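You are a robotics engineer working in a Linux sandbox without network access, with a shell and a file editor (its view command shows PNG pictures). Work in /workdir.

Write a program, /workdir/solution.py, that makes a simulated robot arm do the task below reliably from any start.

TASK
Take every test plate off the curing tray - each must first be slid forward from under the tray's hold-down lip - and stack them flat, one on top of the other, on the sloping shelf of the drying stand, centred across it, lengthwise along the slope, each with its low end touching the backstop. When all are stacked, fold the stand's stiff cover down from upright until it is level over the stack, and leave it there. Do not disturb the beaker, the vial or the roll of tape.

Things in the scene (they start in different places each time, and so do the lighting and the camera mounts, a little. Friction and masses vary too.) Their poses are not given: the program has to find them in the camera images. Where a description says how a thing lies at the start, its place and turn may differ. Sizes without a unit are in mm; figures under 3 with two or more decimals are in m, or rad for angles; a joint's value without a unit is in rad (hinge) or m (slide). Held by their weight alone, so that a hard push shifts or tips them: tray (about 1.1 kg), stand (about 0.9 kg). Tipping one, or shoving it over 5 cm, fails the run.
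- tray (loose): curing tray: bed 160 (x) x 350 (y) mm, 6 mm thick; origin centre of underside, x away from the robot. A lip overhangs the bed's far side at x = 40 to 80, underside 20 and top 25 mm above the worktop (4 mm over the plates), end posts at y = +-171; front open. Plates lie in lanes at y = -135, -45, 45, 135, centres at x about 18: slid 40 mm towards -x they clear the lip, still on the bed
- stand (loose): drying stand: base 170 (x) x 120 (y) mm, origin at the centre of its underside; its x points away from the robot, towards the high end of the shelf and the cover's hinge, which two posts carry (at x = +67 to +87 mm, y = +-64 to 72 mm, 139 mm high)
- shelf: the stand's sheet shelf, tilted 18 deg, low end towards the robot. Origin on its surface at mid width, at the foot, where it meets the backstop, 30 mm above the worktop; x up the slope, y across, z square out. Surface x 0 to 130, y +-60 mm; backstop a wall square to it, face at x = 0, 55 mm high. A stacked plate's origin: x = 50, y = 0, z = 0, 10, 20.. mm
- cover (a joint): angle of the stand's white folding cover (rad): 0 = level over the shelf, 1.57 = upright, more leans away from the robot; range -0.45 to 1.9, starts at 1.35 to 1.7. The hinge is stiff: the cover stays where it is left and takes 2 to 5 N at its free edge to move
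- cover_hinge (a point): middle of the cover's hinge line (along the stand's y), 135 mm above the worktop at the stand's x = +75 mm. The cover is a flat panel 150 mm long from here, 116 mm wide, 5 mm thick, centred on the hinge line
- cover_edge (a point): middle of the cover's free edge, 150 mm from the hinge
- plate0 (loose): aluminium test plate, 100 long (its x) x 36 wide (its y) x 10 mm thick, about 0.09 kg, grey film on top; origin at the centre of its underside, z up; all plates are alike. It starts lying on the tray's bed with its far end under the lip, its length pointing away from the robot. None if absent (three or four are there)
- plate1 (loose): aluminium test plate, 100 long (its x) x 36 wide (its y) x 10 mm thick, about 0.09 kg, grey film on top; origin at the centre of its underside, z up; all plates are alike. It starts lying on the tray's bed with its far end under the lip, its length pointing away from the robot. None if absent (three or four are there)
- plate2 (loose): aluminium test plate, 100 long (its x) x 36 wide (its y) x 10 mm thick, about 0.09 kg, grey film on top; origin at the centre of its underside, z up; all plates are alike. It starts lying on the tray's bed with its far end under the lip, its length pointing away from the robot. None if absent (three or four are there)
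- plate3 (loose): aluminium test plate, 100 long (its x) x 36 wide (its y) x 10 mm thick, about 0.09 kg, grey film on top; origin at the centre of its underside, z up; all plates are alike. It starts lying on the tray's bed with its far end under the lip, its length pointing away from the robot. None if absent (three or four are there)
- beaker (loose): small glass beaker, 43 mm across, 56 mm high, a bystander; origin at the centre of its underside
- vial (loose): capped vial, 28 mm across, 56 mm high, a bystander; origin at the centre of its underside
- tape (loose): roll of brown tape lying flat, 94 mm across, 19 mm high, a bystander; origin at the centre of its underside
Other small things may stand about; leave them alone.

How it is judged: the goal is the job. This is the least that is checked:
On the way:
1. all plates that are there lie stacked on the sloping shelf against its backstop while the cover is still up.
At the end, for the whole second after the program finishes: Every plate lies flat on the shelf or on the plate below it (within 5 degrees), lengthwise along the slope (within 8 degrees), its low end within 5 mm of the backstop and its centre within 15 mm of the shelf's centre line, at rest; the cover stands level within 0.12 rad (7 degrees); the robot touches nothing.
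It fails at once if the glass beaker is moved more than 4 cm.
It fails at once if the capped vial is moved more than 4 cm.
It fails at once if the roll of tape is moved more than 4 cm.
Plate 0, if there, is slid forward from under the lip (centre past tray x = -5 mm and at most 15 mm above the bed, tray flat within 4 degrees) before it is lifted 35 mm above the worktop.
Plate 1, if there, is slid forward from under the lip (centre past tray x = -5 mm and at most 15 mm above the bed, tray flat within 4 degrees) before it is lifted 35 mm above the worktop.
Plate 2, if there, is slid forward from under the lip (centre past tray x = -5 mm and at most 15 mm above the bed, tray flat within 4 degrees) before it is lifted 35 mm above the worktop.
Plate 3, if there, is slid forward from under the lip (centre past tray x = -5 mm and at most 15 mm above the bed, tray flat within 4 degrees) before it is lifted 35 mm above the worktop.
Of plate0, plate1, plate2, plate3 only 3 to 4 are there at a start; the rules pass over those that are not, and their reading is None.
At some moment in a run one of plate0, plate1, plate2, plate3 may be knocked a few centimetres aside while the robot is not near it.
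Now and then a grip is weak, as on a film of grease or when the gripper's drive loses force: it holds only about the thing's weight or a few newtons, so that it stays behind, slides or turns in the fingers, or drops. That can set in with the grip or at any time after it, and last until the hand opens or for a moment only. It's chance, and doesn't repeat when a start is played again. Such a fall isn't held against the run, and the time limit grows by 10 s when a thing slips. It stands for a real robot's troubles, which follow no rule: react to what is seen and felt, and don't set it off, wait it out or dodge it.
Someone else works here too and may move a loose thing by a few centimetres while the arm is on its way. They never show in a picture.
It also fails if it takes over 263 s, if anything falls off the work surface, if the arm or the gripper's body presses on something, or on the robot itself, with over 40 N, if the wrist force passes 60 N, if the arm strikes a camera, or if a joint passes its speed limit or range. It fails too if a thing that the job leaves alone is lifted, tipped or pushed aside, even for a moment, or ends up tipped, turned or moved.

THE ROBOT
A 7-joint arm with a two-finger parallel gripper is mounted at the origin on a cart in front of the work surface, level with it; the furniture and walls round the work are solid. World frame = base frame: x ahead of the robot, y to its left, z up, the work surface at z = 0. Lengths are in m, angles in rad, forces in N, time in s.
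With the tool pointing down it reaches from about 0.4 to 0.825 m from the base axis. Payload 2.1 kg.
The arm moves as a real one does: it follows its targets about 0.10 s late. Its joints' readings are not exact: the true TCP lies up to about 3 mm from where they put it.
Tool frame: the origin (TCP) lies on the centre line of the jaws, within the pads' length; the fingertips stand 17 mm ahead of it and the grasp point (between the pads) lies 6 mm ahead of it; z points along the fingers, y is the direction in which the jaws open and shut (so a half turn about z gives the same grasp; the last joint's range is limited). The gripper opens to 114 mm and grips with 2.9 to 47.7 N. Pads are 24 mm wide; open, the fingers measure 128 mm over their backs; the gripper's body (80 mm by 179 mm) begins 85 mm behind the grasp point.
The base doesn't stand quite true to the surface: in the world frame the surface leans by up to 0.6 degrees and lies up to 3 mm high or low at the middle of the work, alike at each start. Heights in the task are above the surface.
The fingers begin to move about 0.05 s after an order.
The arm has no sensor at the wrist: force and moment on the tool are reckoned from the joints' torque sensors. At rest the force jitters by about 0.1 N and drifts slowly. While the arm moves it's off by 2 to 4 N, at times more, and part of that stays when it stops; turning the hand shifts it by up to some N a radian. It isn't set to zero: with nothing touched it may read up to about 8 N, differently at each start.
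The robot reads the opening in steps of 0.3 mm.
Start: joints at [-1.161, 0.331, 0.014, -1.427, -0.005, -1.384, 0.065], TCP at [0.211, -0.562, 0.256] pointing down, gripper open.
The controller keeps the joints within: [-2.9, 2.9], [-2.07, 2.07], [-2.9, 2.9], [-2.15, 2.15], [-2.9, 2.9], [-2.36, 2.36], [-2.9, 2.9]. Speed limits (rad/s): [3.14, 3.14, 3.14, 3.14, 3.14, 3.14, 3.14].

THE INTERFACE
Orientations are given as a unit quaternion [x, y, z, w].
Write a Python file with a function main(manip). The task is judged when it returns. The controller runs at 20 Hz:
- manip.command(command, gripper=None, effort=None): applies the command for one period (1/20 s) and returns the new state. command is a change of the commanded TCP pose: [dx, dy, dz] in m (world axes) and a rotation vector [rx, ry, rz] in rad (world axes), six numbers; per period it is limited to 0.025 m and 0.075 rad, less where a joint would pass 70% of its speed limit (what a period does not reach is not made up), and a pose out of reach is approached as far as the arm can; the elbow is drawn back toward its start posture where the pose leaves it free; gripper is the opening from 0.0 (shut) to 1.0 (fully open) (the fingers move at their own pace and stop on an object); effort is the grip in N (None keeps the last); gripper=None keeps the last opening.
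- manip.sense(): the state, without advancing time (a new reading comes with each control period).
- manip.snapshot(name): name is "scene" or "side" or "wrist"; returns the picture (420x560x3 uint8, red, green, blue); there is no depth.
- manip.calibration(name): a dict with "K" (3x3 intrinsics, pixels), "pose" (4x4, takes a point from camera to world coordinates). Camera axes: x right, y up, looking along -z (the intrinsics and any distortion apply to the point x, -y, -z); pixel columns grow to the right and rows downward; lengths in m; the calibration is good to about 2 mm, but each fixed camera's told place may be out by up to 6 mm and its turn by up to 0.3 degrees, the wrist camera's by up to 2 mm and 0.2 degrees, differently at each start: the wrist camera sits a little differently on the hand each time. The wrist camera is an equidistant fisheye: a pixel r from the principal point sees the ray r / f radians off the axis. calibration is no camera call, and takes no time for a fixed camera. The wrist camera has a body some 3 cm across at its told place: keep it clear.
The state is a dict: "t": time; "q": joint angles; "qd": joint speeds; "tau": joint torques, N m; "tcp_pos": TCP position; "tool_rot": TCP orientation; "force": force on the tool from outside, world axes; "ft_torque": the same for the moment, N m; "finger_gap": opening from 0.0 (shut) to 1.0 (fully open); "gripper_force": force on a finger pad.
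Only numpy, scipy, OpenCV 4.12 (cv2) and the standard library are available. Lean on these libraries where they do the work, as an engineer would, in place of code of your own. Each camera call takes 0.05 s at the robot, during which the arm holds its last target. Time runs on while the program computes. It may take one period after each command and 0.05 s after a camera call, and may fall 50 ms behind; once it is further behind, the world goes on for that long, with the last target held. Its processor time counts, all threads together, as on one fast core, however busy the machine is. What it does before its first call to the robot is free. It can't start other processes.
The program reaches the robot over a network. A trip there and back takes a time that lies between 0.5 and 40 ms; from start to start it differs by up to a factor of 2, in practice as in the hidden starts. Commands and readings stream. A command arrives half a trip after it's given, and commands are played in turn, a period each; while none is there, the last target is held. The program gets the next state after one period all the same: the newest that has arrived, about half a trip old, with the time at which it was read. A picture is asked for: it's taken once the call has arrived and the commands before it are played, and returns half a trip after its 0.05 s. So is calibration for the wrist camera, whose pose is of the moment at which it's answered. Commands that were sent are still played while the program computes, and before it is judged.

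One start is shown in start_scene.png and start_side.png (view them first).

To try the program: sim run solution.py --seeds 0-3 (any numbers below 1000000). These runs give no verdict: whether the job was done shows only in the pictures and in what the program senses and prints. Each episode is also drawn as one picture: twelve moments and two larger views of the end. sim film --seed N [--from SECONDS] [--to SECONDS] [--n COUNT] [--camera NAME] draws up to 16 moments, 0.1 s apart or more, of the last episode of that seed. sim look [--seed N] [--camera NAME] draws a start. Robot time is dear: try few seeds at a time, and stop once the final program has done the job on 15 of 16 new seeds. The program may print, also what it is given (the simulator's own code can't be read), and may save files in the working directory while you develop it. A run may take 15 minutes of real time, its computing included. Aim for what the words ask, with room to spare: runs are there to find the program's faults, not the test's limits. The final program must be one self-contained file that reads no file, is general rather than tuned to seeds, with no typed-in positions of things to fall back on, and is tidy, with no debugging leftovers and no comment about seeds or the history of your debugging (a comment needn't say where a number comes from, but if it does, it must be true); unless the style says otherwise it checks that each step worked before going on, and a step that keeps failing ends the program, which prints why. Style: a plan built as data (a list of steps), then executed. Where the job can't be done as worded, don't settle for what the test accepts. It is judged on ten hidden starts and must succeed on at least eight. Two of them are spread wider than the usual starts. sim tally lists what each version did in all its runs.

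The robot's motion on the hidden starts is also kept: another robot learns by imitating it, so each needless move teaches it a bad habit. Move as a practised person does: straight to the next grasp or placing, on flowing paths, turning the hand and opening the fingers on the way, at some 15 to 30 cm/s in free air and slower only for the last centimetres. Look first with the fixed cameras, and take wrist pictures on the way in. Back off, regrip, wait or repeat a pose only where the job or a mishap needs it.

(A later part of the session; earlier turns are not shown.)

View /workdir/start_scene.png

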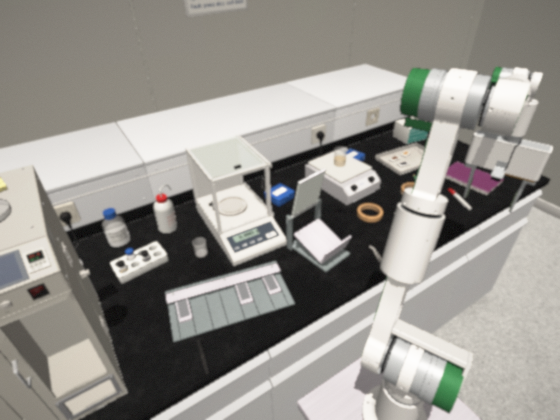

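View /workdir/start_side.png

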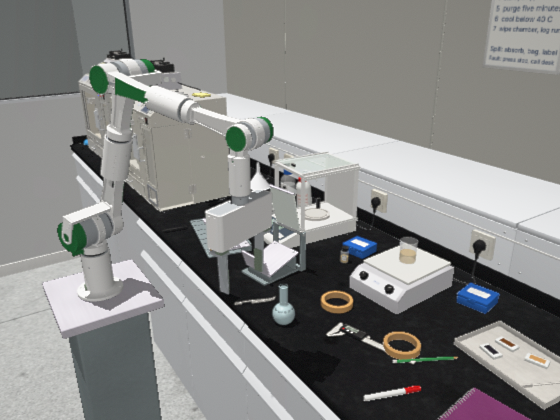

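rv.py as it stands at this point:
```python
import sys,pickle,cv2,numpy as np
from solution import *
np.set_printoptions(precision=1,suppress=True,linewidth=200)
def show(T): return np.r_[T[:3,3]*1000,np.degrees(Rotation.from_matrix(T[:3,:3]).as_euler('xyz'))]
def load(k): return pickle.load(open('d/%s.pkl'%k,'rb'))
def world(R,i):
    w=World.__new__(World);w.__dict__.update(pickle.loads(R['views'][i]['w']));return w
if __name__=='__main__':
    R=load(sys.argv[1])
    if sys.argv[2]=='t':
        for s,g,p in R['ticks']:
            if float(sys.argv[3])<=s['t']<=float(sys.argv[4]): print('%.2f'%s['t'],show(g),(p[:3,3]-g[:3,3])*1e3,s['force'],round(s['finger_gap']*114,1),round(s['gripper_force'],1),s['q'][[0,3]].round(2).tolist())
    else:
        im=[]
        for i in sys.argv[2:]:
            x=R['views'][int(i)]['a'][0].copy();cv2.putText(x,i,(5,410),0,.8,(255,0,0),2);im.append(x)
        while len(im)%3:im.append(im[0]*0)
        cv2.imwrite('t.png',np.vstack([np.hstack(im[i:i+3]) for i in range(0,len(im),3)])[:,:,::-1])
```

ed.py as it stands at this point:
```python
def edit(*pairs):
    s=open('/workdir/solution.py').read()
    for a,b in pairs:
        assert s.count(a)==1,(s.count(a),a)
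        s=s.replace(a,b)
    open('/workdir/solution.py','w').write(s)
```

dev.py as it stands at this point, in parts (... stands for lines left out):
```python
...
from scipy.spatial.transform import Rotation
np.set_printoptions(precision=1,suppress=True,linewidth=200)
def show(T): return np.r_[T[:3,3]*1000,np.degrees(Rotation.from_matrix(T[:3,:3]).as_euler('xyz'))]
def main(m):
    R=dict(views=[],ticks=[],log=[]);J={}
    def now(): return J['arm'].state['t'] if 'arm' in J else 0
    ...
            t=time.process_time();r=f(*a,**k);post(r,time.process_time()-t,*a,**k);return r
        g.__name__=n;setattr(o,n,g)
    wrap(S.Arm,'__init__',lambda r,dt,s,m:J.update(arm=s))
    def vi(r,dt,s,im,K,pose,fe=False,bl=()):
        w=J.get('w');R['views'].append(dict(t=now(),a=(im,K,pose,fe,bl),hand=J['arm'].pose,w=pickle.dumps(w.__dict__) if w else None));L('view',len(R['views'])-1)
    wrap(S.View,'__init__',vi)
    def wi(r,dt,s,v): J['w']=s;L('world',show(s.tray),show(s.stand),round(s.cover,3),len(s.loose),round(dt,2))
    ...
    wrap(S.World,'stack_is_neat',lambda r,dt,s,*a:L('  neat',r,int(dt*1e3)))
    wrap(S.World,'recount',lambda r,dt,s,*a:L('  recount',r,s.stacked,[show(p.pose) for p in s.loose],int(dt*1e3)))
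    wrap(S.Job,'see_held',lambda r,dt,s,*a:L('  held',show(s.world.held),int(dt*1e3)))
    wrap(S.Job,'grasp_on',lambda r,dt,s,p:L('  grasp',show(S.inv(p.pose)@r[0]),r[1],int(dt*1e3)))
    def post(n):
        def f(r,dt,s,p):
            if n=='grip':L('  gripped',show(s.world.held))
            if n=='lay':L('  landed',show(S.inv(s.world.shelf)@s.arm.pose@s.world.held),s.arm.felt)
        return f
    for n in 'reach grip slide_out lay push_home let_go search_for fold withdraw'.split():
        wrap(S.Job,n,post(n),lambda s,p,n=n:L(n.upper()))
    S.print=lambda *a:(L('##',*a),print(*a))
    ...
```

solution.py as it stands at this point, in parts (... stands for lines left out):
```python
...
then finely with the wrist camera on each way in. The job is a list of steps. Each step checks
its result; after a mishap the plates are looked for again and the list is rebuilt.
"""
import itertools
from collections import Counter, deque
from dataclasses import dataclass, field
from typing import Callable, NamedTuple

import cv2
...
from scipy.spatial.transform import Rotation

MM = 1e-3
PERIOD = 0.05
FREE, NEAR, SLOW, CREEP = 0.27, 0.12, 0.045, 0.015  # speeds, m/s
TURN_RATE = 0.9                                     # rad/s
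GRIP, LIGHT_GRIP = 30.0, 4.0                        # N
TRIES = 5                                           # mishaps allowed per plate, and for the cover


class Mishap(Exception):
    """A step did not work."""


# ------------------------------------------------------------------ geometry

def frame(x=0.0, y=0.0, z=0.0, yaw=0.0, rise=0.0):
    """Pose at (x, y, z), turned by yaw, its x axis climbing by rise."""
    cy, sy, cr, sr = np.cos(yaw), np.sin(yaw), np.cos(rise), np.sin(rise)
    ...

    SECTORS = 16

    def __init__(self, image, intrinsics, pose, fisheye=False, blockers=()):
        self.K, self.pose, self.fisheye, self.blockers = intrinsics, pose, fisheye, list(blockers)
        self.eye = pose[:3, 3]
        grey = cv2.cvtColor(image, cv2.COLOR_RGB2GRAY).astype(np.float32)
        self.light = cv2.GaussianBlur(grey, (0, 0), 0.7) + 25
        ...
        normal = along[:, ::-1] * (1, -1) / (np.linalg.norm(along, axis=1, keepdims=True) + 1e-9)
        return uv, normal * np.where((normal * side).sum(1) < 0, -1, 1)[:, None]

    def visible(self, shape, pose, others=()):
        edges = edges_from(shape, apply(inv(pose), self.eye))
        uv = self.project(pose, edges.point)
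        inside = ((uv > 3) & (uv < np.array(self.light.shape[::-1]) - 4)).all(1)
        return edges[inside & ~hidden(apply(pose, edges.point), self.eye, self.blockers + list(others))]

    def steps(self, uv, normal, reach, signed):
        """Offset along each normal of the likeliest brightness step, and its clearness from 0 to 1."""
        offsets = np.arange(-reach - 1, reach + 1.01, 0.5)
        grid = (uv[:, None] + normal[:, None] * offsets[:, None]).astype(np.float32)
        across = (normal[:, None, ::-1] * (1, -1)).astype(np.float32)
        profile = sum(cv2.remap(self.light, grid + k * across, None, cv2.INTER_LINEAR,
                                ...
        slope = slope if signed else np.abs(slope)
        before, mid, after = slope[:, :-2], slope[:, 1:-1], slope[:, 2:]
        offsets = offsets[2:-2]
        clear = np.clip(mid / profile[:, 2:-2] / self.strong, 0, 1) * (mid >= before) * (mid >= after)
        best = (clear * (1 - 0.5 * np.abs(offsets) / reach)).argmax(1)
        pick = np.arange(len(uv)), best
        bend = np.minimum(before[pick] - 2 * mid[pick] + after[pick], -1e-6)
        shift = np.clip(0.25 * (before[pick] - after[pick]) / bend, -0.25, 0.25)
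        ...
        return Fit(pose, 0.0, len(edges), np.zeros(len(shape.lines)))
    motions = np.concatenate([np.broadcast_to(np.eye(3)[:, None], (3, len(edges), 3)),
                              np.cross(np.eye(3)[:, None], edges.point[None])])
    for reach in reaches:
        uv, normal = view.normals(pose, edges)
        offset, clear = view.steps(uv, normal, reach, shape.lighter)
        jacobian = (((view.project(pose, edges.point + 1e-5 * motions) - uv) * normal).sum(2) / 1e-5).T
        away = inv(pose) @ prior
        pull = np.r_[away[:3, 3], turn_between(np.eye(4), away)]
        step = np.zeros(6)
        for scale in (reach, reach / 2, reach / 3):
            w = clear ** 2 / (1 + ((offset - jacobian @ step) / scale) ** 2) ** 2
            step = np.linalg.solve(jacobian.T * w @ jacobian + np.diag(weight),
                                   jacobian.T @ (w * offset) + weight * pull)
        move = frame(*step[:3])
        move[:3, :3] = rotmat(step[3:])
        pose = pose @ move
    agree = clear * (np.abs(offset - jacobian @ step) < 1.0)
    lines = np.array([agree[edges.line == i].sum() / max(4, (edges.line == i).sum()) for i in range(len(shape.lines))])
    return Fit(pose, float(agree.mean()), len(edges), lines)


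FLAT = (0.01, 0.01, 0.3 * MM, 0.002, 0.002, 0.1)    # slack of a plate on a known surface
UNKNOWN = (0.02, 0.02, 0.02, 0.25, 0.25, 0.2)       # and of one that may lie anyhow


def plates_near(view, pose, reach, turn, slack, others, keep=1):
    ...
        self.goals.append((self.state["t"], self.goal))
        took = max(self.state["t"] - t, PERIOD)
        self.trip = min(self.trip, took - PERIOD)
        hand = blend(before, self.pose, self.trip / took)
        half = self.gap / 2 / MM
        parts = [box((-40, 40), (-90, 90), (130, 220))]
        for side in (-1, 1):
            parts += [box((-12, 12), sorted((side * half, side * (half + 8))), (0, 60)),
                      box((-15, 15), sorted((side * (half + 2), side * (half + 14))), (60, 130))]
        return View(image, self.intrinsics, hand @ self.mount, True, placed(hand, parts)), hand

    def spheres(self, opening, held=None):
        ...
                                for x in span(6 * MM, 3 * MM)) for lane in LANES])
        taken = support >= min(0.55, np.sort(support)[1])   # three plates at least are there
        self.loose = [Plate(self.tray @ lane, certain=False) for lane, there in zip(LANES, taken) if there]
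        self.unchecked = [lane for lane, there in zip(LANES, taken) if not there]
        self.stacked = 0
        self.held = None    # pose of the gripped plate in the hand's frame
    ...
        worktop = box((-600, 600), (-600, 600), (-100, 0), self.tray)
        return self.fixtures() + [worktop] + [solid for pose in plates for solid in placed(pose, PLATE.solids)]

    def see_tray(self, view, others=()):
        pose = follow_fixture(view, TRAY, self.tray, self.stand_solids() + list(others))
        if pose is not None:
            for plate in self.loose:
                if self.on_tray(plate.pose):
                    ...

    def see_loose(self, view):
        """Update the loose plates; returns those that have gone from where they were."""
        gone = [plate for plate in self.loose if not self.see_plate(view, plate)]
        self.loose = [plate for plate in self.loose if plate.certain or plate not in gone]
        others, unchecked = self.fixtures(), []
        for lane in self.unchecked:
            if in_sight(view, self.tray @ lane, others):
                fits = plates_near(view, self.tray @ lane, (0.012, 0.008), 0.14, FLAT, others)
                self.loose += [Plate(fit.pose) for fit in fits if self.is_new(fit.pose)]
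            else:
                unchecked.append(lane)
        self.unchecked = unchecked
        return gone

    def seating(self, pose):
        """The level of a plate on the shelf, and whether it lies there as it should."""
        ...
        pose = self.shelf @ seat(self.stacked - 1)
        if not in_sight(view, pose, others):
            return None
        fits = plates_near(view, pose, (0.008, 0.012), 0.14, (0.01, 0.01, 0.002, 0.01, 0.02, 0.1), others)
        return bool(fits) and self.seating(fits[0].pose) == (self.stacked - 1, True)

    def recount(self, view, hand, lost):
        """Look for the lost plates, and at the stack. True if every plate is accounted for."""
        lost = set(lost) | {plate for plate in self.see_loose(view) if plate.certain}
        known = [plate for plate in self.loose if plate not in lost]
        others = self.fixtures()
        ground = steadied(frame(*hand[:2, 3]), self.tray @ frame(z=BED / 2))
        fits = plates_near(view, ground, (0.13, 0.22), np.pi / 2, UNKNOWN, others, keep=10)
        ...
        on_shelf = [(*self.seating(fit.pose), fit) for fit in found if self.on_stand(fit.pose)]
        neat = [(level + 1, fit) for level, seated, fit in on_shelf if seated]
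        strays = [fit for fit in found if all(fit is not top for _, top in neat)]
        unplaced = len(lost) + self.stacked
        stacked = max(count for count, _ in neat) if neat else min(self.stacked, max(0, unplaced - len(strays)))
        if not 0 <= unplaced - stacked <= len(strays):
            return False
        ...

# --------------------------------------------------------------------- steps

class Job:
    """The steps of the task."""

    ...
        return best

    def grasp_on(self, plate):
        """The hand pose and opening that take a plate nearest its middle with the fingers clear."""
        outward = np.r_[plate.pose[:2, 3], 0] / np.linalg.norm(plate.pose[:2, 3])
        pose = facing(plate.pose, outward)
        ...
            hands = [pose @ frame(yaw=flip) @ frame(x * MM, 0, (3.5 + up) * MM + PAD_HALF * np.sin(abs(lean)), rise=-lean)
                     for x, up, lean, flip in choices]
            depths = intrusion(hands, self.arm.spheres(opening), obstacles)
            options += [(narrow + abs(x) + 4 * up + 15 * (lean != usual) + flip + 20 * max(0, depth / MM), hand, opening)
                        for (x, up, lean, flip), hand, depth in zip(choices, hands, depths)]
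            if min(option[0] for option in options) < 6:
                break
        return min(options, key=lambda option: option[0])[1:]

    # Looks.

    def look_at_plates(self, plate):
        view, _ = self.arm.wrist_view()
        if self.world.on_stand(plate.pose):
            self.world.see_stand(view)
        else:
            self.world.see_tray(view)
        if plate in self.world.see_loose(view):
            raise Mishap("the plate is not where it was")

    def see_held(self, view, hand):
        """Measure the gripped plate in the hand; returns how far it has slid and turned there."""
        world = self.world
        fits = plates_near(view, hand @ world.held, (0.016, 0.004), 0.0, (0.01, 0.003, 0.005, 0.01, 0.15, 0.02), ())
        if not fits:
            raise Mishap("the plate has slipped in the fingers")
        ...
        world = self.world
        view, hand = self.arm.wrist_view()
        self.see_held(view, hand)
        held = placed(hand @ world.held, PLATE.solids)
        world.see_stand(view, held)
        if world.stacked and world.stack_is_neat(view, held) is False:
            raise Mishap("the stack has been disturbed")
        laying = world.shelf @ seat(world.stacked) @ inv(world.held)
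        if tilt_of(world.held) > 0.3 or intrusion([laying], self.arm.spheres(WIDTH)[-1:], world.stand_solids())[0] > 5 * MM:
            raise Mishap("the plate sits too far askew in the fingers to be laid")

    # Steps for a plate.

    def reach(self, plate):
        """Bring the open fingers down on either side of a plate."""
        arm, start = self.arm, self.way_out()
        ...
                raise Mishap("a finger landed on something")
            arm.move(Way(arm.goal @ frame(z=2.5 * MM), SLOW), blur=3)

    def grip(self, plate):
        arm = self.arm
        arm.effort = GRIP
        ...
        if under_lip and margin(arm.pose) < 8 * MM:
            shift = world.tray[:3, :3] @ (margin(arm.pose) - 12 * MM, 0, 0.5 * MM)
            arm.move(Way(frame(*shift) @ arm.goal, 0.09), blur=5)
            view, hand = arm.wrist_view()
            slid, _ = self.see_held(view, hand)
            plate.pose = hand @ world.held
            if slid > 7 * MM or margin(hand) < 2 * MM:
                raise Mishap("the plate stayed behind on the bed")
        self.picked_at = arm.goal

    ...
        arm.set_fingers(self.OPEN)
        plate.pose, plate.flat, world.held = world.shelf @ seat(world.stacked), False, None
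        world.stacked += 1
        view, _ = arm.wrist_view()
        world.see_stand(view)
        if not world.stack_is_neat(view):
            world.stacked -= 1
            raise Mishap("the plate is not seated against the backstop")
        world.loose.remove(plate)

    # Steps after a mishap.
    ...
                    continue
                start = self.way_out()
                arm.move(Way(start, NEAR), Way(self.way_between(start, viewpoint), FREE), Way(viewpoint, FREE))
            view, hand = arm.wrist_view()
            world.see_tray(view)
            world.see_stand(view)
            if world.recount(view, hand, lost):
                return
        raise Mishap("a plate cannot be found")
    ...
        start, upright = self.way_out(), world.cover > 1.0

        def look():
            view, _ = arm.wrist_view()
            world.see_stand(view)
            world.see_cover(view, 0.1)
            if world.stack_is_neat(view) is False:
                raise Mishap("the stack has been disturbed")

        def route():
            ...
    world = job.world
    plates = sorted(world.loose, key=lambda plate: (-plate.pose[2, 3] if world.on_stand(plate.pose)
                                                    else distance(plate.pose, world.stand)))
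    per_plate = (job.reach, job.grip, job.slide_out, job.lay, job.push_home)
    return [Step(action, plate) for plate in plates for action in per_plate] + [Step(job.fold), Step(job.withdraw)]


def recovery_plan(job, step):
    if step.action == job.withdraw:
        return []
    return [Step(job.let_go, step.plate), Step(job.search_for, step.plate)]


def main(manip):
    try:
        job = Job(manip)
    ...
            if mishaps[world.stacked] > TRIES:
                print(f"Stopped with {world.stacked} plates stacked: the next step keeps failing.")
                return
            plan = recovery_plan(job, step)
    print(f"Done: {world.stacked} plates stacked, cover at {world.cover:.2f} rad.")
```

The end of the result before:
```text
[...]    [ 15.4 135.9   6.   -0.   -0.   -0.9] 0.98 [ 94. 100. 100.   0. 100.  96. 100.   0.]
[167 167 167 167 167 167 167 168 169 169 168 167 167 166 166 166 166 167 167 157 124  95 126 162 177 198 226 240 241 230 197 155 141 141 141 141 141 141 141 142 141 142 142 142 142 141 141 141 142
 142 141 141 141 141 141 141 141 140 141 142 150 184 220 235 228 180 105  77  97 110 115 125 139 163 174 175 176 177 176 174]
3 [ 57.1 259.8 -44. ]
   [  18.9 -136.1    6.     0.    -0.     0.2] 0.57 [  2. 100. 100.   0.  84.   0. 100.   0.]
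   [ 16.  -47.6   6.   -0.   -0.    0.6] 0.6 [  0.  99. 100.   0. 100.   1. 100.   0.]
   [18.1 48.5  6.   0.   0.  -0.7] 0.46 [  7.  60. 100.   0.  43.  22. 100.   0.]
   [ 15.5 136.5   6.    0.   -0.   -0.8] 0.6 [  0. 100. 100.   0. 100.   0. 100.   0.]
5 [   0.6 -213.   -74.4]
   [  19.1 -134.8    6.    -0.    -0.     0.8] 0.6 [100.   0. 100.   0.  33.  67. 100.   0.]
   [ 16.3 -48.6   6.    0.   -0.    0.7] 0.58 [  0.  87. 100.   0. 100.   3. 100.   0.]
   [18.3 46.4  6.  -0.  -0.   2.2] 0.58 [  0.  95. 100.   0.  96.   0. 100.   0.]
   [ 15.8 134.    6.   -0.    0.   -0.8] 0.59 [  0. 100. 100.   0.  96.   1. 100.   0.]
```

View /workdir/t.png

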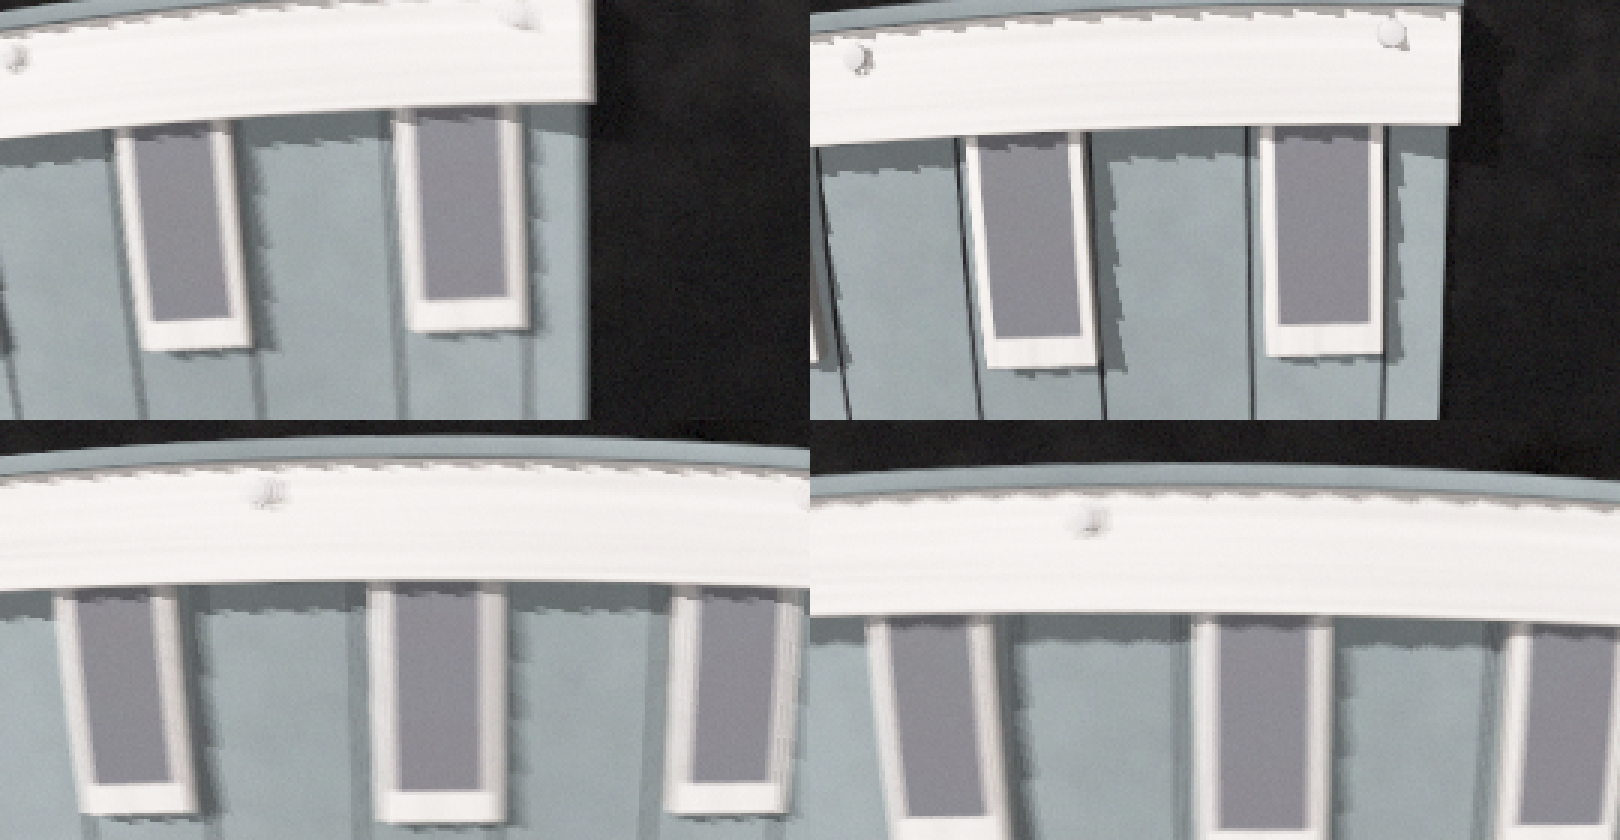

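```bash
cd /workdir; awk '$1>26' d/r1754.txt | grep -v grasp; python3 - <<'E'
from rv import *
R=load('r1754');I=[i for i,x in enumerate(R['views']) if x['t']>26];print(I)
ims=[]
for i in I:
    x=R['views'][i];w=world(R,i);v=View(*x['a']);u=v.project(w.shelf,np.array([[.05,0,.02]]))[0]
    if 0<u[0]<560:
        u0=np.clip(u-(90,120),0,(380,180)).astype(int)
        im=cv2.resize(x['a'][0][u0[1]:u0[1]+240,u0[0]:u0[0]+180],None,fx=3,fy=3,interpolation=cv2.INTER_CUBIC);cv2.putText(im,str(i),(5,30),0,.8,(255,0,0),2);ims.append(im)
while len(ims)%3:ims.append(ims[0]*0)
cv2.imwrite('t.png',np.vstack([np.hstack(ims[i:i+3]) for i in range(0,len(ims),3)])[:,:,::-1])
E
sim film --seed 7 --from 28.8 --to 30.2 --n 4 --camera side
```

View /workdir/t.png

```text
26.32   landed [54.2  0.5 18.9  0.1 -0.2 -0.4] [-3.9  2.3  8.8]
26.32 PUSH_HOME
27.18 view 20
27.18   stand True [ 512.5 -174.    -1.8   -0.1   -0.     2.6] 31
27.18   seating (2, np.True_) [49.5  0.  19.3  0.1  0.3 -0.1]
27.18   neat True 7
27.18 REACH
28.89 view 21
28.89   tray True [514.7 145.1  -0.4   0.1  -0.   -6.5] 27
28.89   plate True True [ 21.5 136.6   6.   -0.   -0.    0.1] 9
29.55 view 22
29.55   tray True [515.4 145.4  -1.3   0.2   0.1  -6.5] 27
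29.55   plate True True [ 21.4 136.2   6.    0.   -0.    0.1] 11
30.45 GRIP
30.80   gripped [-1.6  0.  -3.1  0.   0.1  0. ]
30.80 SLIDE_OUT
31.56 view 23
31.56   held [-1.8 -0.3 -2.7  0.   0.8  0. ] 15
31.56 LAY
33.27 view 24
33.27   held [-1.8 -0.2 -2.8  0.   0.6  0.1] 8
33.27   stand True [ 513.1 -174.1   -0.3   -0.2   -0.     2.9] 27
33.27   seating (2, np.True_) [50.4  0.8 19.8 -0.  -0.3 -0.2]
33.27   neat True 4
33.92 view 25
33.92   held [-2.1 -0.2 -3.5  0.1  1.1 -0.1] 11
33.92   stand True [ 512.5 -174.2   -1.8   -0.2   -0.     2.6] 31
33.92   neat None 0
34.67   landed [53.7  0.3 28.9  0.  -0.1 -0.2] [-2.8  0.3  5.2]
34.67 PUSH_HOME
35.48 view 26
35.48   stand True [ 512.6 -174.2   -1.8   -0.2   -0.1    2.6] 34
35.48   seating (3, np.True_) [49.4  0.2 29.4  0.1  0.3 -0.1]
35.48   neat True 8
35.48 FOLD
36.54 view 27
36.54   stand True [ 511.6 -175.4   -0.9   -0.3   -0.1    2.5] 27
36.54   cover True 1.507 11
36.54   seating (3, np.True_) [50.1  0.3 29.8  0.   0.2 -0. ]
36.54   neat True 8
39.39 WITHDRAW
40.30 view 28
40.30   cover True 0.002 18
40.30 ## Done: 4 plates stacked, cover at 0.00 rad.
[20, 21, 22, 23, 24, 25, 26, 27, 28]
picture: /workdir/pics/part_0_7.png
```

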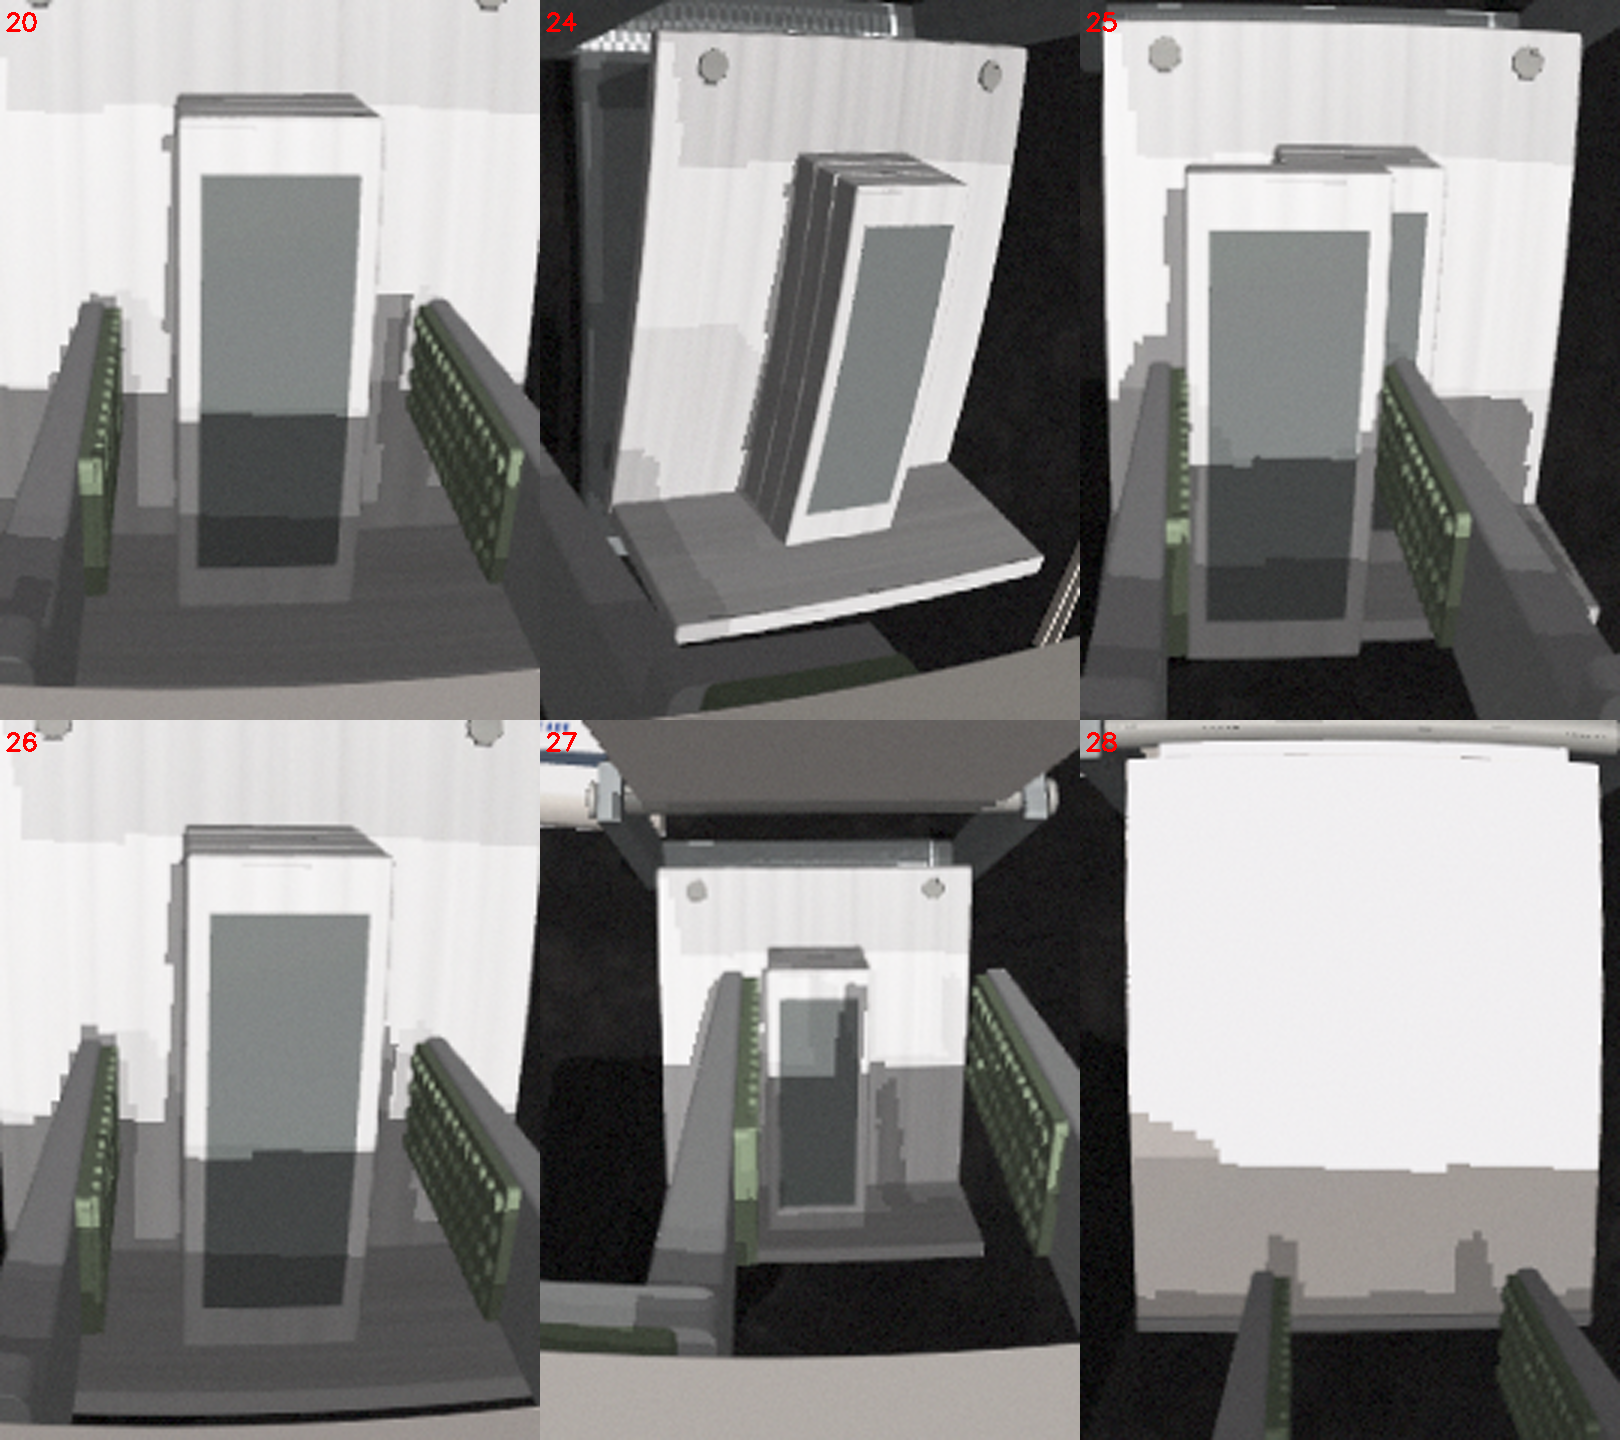

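```bash
cd /workdir; python3 - <<'E'
from ed import edit
edit(
("import itertools\n","import copy\nimport itertools\n"),
('''fisheye=False, blockers=()):
        self.K, self.pose, self.fisheye, self.blockers = intrinsics, pose, fisheye, list(blockers)
''','''fisheye=False, blockers=(), swept=None):
        self.K, self.pose, self.fisheye, self.blockers = intrinsics, pose, fisheye, list(blockers)
        self.swept = pose if swept is None else swept   # where the camera gets to in a long exposure
'''),
('''    def visible(self, shape''','''    def smear(self, pose, edges):
        """How many pixels motion may have blurred each edge by."""
        uv, normal = self.normals(pose, edges)
        return np.abs(((self.pixels(apply(inv(self.swept) @ pose, edges.point)) - uv) * normal).sum(1))

    def riding(self):
        """The view of things that move with the camera."""
        view = copy.copy(self)
        view.swept = self.pose
        return view

    def visible(self, shape'''),
('''    def steps(self, uv, normal, reach, signed):
        """Offset along each normal of the likeliest brightness step, and its clearness from 0 to 1."""
        offsets = np.arange(-reach - 1, reach + 1.01, 0.5)
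''','''    def steps(self, uv, normal, reach, signed, loose):
        """Offset along each normal of the likeliest brightness step, and its clearness from 0 to 1.

        loose is, for each point, how many pixels further off a blurred step may lie.
        """
        widest = reach + np.ceil(loose.max())
        offsets = np.arange(-widest - 1, widest + 1.01, 0.5)
'''),
('''        clear = np.clip(mid / profile[:, 2:-2] / self.strong, 0, 1) * (mid >= before) * (mid >= after)
        best = (clear * (1 - 0.5 * np.abs(offsets) / reach)).argmax(1)
''','''        away = np.abs(offsets) / (reach + loose[:, None])
        clear = np.clip(mid / profile[:, 2:-2] * (1 + loose[:, None] / 3) / self.strong, 0, 1)
        clear *= (mid >= before) & (mid >= after) & (away <= 1)
        best = (clear * (1 - 0.5 * away)).argmax(1)
'''),
('''    for reach in reaches:
        uv, normal = view.normals(pose, edges)
        offset, clear = view.steps(uv, normal, reach, shape.lighter)
''','''    loose = 0.3 * view.smear(pose, edges)
    for reach in reaches:
        uv, normal = view.normals(pose, edges)
        offset, clear = view.steps(uv, normal, reach, shape.lighter, loose)
'''),
("w = clear ** 2 / (1 + ((offset - jacobian @ step) / scale) ** 2) ** 2",
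 "w = (clear / (1 + loose / 2) / (1 + ((offset - jacobian @ step) / (scale + 2 * loose)) ** 2)) ** 2"),
("jacobian @ step) < 1.0)","jacobian @ step) < 1 + loose)"),
("PERIOD = 0.05\n","PERIOD = 0.05\nEXPOSURE = 0.025                                    # s, the wrist camera's in dim light\n"),
('''        hand = blend(before, self.pose, self.trip / took)
''','''        hand, swept = (blend(before, self.pose, (self.trip + share * EXPOSURE) / took) for share in (-0.2, 0.8))
'''),
("True, placed(hand, parts)), hand","True, placed(hand, parts), swept @ self.mount), hand"),
("self.unchecked = [lane for lane, there in zip(LANES, taken) if not there]","self.spare_lanes = [lane for lane, there in zip(LANES, taken) if not there]"),
('''        gone = [plate for plate in self.loose if not self.see_plate(view, plate)]
        self.loose = [plate for plate in self.loose if plate.certain or plate not in gone]
        others, unchecked = self.fixtures(), []
        for lane in self.unchecked:
            if in_sight(view, self.tray @ lane, others):
                fits = plates_near(view, self.tray @ lane, (0.012, 0.008), 0.14, FLAT, others)
                self.loose += [Plate(fit.pose) for fit in fits if self.is_new(fit.pose)]
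            else:
                unchecked.append(lane)
        self.unchecked = unchecked
        return gone
''','''        return [plate for plate in self.loose if not self.see_plate(view, plate)]

    def see_spare_lanes(self, view):
        """Add a plate that the scene camera missed."""
        for lane in list(self.spare_lanes):
            fits = plates_near(view, self.tray @ lane, (0.012, 0.008), 0.14, FLAT, self.fixtures())
            if fits and self.is_new(fits[0].pose):
                self.loose.append(Plate(fits[0].pose))
                self.spare_lanes = []
'''),
('''        lost = set(lost) | {plate for plate in self.see_loose(view) if plate.certain}
        known = [plate for plate in self.loose if plate not in lost]
''','''        lost = lost + self.see_loose(view)
        known = [plate for plate in self.loose if plate not in lost]
'''),
('''        unplaced = len(lost) + self.stacked
''','''        unplaced = len({plate for plate in lost if plate.certain or strays}) + self.stacked
'''),
('''    def look_at_plates(self, plate):
        view, _ = self.arm.wrist_view()
        if self.world.on_stand(plate.pose):
            self.world.see_stand(view)
        else:
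            self.world.see_tray(view)
        if plate in self.world.see_loose(view):
            raise Mishap("the plate is not where it was")
''','''    def look_at_plates(self, plate, last):
        """The loose plates and what they lie on. Only the last look on the way in must show the plate."""
        world = self.world
        view, _ = self.arm.wrist_view()
        if world.on_stand(plate.pose) or not last:
            world.see_stand(view)
        if not world.on_stand(plate.pose):
            world.see_tray(view)
        gone = world.see_loose(view)
        if not gone:
            world.see_spare_lanes(view)
        if last and plate in gone:
            raise Mishap("the plate is not where it was")

    def check_stack(self, view, hand):
        """See that the top plate is still seated; a doubt from a moving picture is settled by a still one."""
        world = self.world
        if world.stacked and world.stack_is_neat(view, world.carried(hand)) is False:
            self.arm.hold(4)
            view, hand = self.arm.wrist_view()
            world.see_stand(view, world.carried(hand))
            if world.stack_is_neat(view, world.carried(hand)) is False:
                raise Mishap("the stack has been disturbed")
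'''),
('''    def see_tray(self, view, others=()):
        pose = follow_fixture(view, TRAY, self.tray, self.stand_solids() + list(others))
''','''    def carried(self, hand):
        return [] if self.held is None else placed(hand @ self.held, PLATE.solids)

    def see_tray(self, view):
        pose = follow_fixture(view, TRAY, self.tray, self.stand_solids())
'''),
('''        held = placed(hand @ world.held, PLATE.solids)
        world.see_stand(view, held)
        if world.stacked and world.stack_is_neat(view, held) is False:
            raise Mishap("the stack has been disturbed")
''','''        world.see_stand(view, world.carried(hand))
        self.check_stack(view, hand)
'''),
("plates_near(view, hand @ world.held, (0.016, 0.004), 0.0, (0.01, 0.003, 0.005, 0.01, 0.15, 0.02), ())","plates_near(view.riding(), hand @ world.held, (0.016, 0.004), 0.0, IN_HAND, ())"),
('''UNKNOWN = (0.02, 0.02, 0.02, 0.25, 0.25, 0.2)       # and of one that may lie anyhow
''','''IN_STACK = (0.01, 0.01, 0.002, 0.01, 0.02, 0.1)     # of one on top of the stack
IN_HAND = (0.01, 0.003, 0.005, 0.01, 0.15, 0.02)    # of one between the fingers
UNKNOWN = (0.02, 0.02, 0.02, 0.25, 0.25, 0.2)       # and of one that may lie anyhow
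'''),
("0.14, (0.01, 0.01, 0.002, 0.01, 0.02, 0.1), others)","0.14, IN_STACK, others)"),
('''            view, _ = arm.wrist_view()
            world.see_stand(view)
            world.see_cover(view, 0.1)
            if world.stack_is_neat(view) is False:
                raise Mishap("the stack has been disturbed")
''','''            view, hand = arm.wrist_view()
            world.see_stand(view)
            world.see_cover(view, 0.1)
            self.check_stack(view, hand)
'''),
('''        return min(options, key=lambda option: option[0])[1:]
''','''        return min(options, key=lambda option: option.cost)
'''),
('''            options += [(narrow + abs(x) + 4 * up + 15 * (lean != usual) + flip + 20 * max(0, depth / MM), hand, opening)
                        for (x, up, lean, flip), hand, depth in zip(choices, hands, depths)]
            if min(option[0] for option in options) < 6:
''','''            for (x, up, lean, flip), hand, depth in zip(choices, hands, depths):
                cost = narrow + abs(x) + 4 * up + 15 * (lean != usual) + flip + 20 * max(0, depth / MM)
                options.append(Grasp(hand, opening, depth > 3.5 * MM, cost))
            if min(option.cost for option in options) < 6:
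'''),
('''class Job:''','''class Grasp(NamedTuple):
    hand: np.ndarray
    opening: float
    blocked: bool       # a finger has no room beside the plate
    cost: float


class Job:'''),
('''        """The hand pose and opening that take a plate nearest its middle with the fingers clear."""''','''        """The grasp that takes a plate nearest its middle with the fingers clear."""'''),
)
s=open('solution.py').read()
a=s.index("    def reach(self, plate):"); b=s.index("    def grip(self, plate):")
s=s[:a]+'''    def ways_in(self, start, target, plate):
        """The way from a free pose to 40 mm above a hand pose at a plate, with looks at the plate."""
        glance, look = (partial(self.look_at_plates, plate, last) for last in (False, True))
        above = target @ frame(-20 * MM, 0, 60 * MM)    # a little back, so that the fingers do not hide it
        last = Way(target @ frame(-13 * MM, 0, 42 * MM), NEAR, look)
        if start[2, 3] > 0.2:
            overview = frame(*-0.02 * target[:2, 0], 0.08) @ above
            return [Way(self.way_between(start, overview, plate), FREE), Way(overview, FREE, glance), Way(above, 0.2), last]
        return [Way(start, 0.18), Way(self.way_between(start, above, plate), FREE, glance), Way(above, 0.22), last]

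    def approach(self, plate, target, until):
        """Bring the hand down to the pose that target() gives; True if until() stopped it early."""
        start = self.way_out()
        nearby = np.linalg.norm((start - plate.pose)[:2, 3]) < 0.06

        def route():
            pose = target()
            ways = self.ways_in(start, pose, plate)
            if nearby:
                ways = [ways[-1]._replace(speed=0.18)]
            return ways + [Way(pose @ frame(z=16 * MM), NEAR), Way(pose, SLOW)]

        return self.arm.follow(route, until)

    def reach(self, plate):
        """Bring the open fingers down on either side of a plate."""
        arm, grasp = self.arm, None

        def target():
            nonlocal grasp
            grasp = self.grasp_on(plate)
            arm.opening = grasp.opening
            return grasp.hand @ frame(z=25 * MM * grasp.blocked)

        if self.approach(plate, target, lambda: arm.state["gripper_force"] > 1.5 and arm.felt[2] > 1.5):
            if apply(inv(grasp.hand), arm.pose[:3, 3])[2] > 3 * MM:
                raise Mishap("a finger landed on something")
            arm.move(Way(arm.goal @ frame(z=2.5 * MM), SLOW), blur=3)
        if grasp.blocked:
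            raise Mishap("there is no room for a finger beside the plate")

    def make_room(self, plate):
        """Press the fingertips on a hemmed-in plate and draw it away from its neighbour."""
        arm, world = self.arm, self.world
        obstacles = world.obstacles(plate)
        pose = facing(plate.pose, plate.pose[:3, 3] * (1, 1, 0))
        beside = np.array([(x, 0, THICK / 2 + 2 * MM, 0) for x in span(0.04, 0.01)])
        crowding = [intrusion([pose @ frame(y=side * (WIDTH / 2 + d)) for d in (4 * MM, 10 * MM)], beside, obstacles).sum()
                    for side in (-1, 1)]
        side = (-1, 1)[np.argmin(crowding)]
        backs = [pose @ frame(x, 0, THICK) for x in (0, -0.01, -0.02, 0.02)]
        top = backs[np.argmin(np.maximum(intrusion(backs, arm.spheres(0), obstacles), 0))]
        arm.opening = 0.0
        arm.move(Way(top @ frame(z=20 * MM), NEAR), Way(top @ frame(z=5 * MM), SLOW))
        rest = np.mean(arm.forces, axis=0)

        def pressing():
            return (arm.state["force"] - rest) @ top[:3, 2]

        if not arm.move(Way(top @ frame(z=-5 * MM), CREEP), until=lambda: pressing() > 4, blur=2):
            raise Mishap("the fingertips did not meet the plate")
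        for _ in range(20):
            arm.send(arm.goal @ frame(0, side * 0.75 * MM, np.clip(pressing() - 8, -8, 8) * 0.03 * MM))
        arm.hold(2)
        arm.move(Way(arm.goal @ frame(-15 * MM, 0, 35 * MM), NEAR, opening=self.OPEN))

'''+s[b:]
s=s.replace("from typing import","from functools import partial\nfrom typing import")
s=s.replace('''    per_plate = (job.reach, job.grip, job.slide_out, job.lay, job.push_home)
    return [Step(action, plate) for plate in plates for action in per_plate] + [Step(job.fold), Step(job.withdraw)]


def recovery_plan(job, step):
    if step.action == job.withdraw:
        return []
''','''    per_plate = (job.reach, job.grip, job.slide_out, job.lay, job.push_home)
    return [Step(action, plate) for plate in plates for action in per_plate] + [Step(job.fold), Step(job.withdraw)]


def recovery_plan(job, step, mishap):
    """The steps that follow a mishap, before the plan is made anew."""
    if step.action == job.withdraw:
        return []
    if isinstance(mishap, NoRoom):
        return [Step(job.make_room, step.plate), Step(job.let_go), Step(job.search_for, step.plate)]
''')
s=s.replace("recovery_plan(job, step)\n","recovery_plan(job, step, mishap)\n").replace('raise Mishap("there is no room','raise NoRoom("there is no room')
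s=s.replace('''    """A step did not work."""
''','''    """A step did not work."""


class NoRoom(Mishap):
    """A plate lies too close to something to be gripped."""
''')
open('solution.py','w').write(s)
s=open('dev.py').read()
s=s.replace("fe=False,bl=()):","fe=False,bl=(),sw=None):").replace("(im,K,pose,fe,bl)","(im,K,pose,fe,bl,sw)").replace("show(S.inv(p.pose)@r[0]),r[1],","show(S.inv(p.pose)@r[0]),r[1:],").replace("'reach grip","'make_room reach grip")
s=s.replace("def main(m):","def main(m,inject=None):").replace("    S.print=","    if inject: inject(S,J,L)\n    S.print=")
open('dev.py','w').write(s)
E
cat > v11.py <<'E'
from rv import *
R=load('r1814');ts=np.array([s['t'] for s,_,_ in R['ticks']])
w=world(R,2);HE=inv(R['views'][2]['hand'])@R['views'][2]['a'][2]
for i in(1,2,3,5,7,9):
    x=R['views'][i];k=np.searchsorted(ts,x['t']-1e-6)-1;took=x['t']-ts[k]
    h,sw=(blend(R['ticks'][k][2],x['hand'],(.0083+s*.025)/took)@HE for s in(-.2,.8))
    a=x['a'];v=View(a[0],a[1],h,True,a[4],sw)
    w.see_tray(v);print(i,show(w.tray))
    for lane in LANES+[frame(.018,y,.006) for y in(-.09,0)]+[frame(-.03,.09,.006)]:
        e=v.visible(PLATE,w.tray@lane,w.fixtures())
        if len(e)<30: continue
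        st=search(v,e,w.tray@lane,span(.012,.002),span(.008,.002),span(.14,.07),1)[0]
        f=refine(v,PLATE,st,FLAT,w.fixtures());print('  ',is_plate(f),show(inv(w.tray)@f.pose),round(f.support,2),(f.lines*100).round())
E
python3 v11.py
```

```text
1 [506.7 191.   -1.1   0.1  -0.2  -7.5]
   True [  18.9 -135.1    6.    -0.     0.     0.6] 1.0 [100. 100. 100.   0.  98. 100. 100.   0.]
   True [ 16.1 -47.1   6.    0.    0.    0.7] 0.99 [100. 100. 100.   0.  96.  98. 100.   0.]
   True [18.  48.2  6.  -0.  -0.   2.2] 0.97 [ 95.  97. 100.   0. 100.  95. 100.   0.]
   True [ 15.5 135.9   6.   -0.   -0.   -1. ] 0.99 [100. 100. 100.   0. 100.  96. 100.   0.]
   False [ 10.8 -92.8   6.    0.    0.    0.3] 0.42 [ 10.   3.   4.   0. 100.  79.   1.   0.]
   False [18.  -1.4  6.   0.  -0.   7.6] 0.2 [ 5.  5.  3.  0. 38. 40.  6.  0.]
   False [-20.3  79.7   6.    0.   -0.   -0.4] 0.37 [65.  4.  4.  2. 89.  3.  2. 90.]
2 [506.7 191.2  -1.8   0.1  -0.2  -7.6]
   True [  18.7 -136.3    6.     0.    -0.     0.6] 1.0 [100. 100. 100.   0. 100. 100. 100.   0.]
   True [ 15.8 -47.9   6.   -0.   -0.    0.7] 0.95 [100. 100. 100.   0.  96.  83. 100.   0.]
   True [17.8 47.8  6.  -0.  -0.   2.1] 0.99 [ 96. 100. 100.   0. 100. 100. 100.   0.]
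   True [ 15.5 135.8   6.   -0.   -0.   -0.9] 0.98 [ 94. 100. 100.   0. 100.  96. 100.   0.]
   False [ 11.9 -95.4   6.    0.    0.   -0.1] 0.23 [  5.   2.   0.   0. 100.   0.   1.   0.]
   False [21.6  7.1  6.   0.  -0.   1.4] 0.4 [ 2. 96.  2.  0.  2. 94. 11.  0.]
   False [-25.3  79.3   6.    0.    0.   -0.4] 0.36 [ 50.   1.   1.   3.  92.   4. 100.   3.]
3 [507.3 191.6  -0.3   0.1  -0.3  -7.5]
   True [  19.1 -134.7    6.    -0.    -0.     0.1] 0.94 [100.  73. 100.   0.  96.  99. 100.   0.]
   True [ 16.3 -47.    6.   -0.    0.    0.7] 1.0 [100. 100. 100.   0. 100. 100. 100.   0.]
   True [18.3 48.2  6.   0.  -0.   2.5] 0.99 [100. 100. 100.   0.  96. 100. 100.   0.]
   True [ 15.9 135.6   6.    0.   -0.   -0.7] 1.0 [100. 100. 100.   0. 100. 100. 100.   0.]
   False [ 16.8 -78.9   6.    0.    0.    0.4] 0.45 [15. 97.  1.  0. 10. 89. 25.  0.]
   False [10.6  3.9  6.   0.   0.   6.2] 0.3 [10.  7.  3.  0. 26. 90.  2.  0.]
   False [-24.4  81.7   6.    0.    0.   -4.8] 0.34 [58.  6.  1.  4. 74. 11. 78.  3.]
5 [507.2 190.2  -0.4   0.2  -0.5  -7.6]
   True [  19.1 -135.7    6.    -0.    -0.     0.5] 0.99 [100. 100. 100.   0.  97.  98. 100.   0.]
   True [ 16.3 -47.9   6.    0.   -0.    0.5] 1.0 [100. 100. 100.   0. 100. 100. 100.   0.]
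   True [18.4 47.2  6.   0.   0.   2.1] 0.99 [100. 100. 100.   0.  96. 100. 100.   0.]
   True [ 16.  134.7   6.    0.    0.   -0.8] 0.98 [100. 100. 100.   0.  96.  95. 100.   0.]
   False [ 17.5 -79.7   6.    0.    0.    0.6] 0.44 [14. 97.  2.  0.  7. 89. 24.  0.]
   False [16.  -3.2  6.   0.  -0.   1.7] 0.26 [  6.   8.   3.   0. 100.   7.   1.   0.]
   False [-19.3  86.4   6.    0.    0.    1.3] 0.36 [  4.   2.   5.   0.  34. 100.   1. 100.]
7 [507.  191.   -1.1   0.2  -0.4  -7.5]
   True [  19.  -134.7    6.     0.    -0.     1.2] 0.99 [100. 100. 100.   0.  96.  98. 100.   0.]
   True [ 16.3 -46.8   6.   -0.   -0.    1.1] 0.98 [100. 100. 100.   0.  95.  96. 100.   0.]
   True [18.2 48.4  6.  -0.  -0.   2.1] 1.0 [100. 100. 100.   0. 100. 100. 100.   0.]
   True [ 15.9 136.1   6.   -0.   -0.   -0.9] 0.98 [100. 100. 100.   0.  96.  96. 100.   0.]
   False [ 17.3 -89.4   6.   -0.    0.    0.3] 0.47 [ 13.   6.   2.   0. 100.  89.  36.   0.]
   False [ 8.3  2.9  6.   0.  -0.   0.4] 0.29 [ 12.   7.   5.   0.   9. 100.   3.   0.]
   False [-23.6  95.6   6.   -0.    0.   -1. ] 0.39 [  4. 100.   1.  13.   4.  62. 100.   1.]
9 [507.5 192.5  -0.3   0.1  -0.4  -7.5]
   True [  19.3 -135.6    6.    -0.    -0.     0.3] 0.98 [100. 100. 100.   0.  96.  95. 100.   0.]
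   True [ 16.5 -47.3   6.   -0.   -0.    0.9] 0.92 [ 97.  62. 100.   0. 100. 100.  94.   0.]
   True [18.4 47.4  6.   0.  -0.   2.9] 0.93 [ 67. 100. 100.   0.  94. 100. 100.   0.]
   True [ 15.9 135.    6.    0.    0.   -1. ] 0.98 [100. 100. 100.   0.  95.  95. 100.   0.]
   False [  6.2 -79.5   6.   -0.    0.    1.7] 0.56 [15. 94. 25.  0. 18. 84. 39.  0.]
   False [6.  2.8 6.  0.  0.  7.7] 0.35 [ 9.  9. 12.  0. 44. 92.  3.  0.]
   False [-18.7  87.6   6.    0.    0.    1. ] 0.31 [  5.   4.   2.   0.   8. 100.   1. 100.]
```

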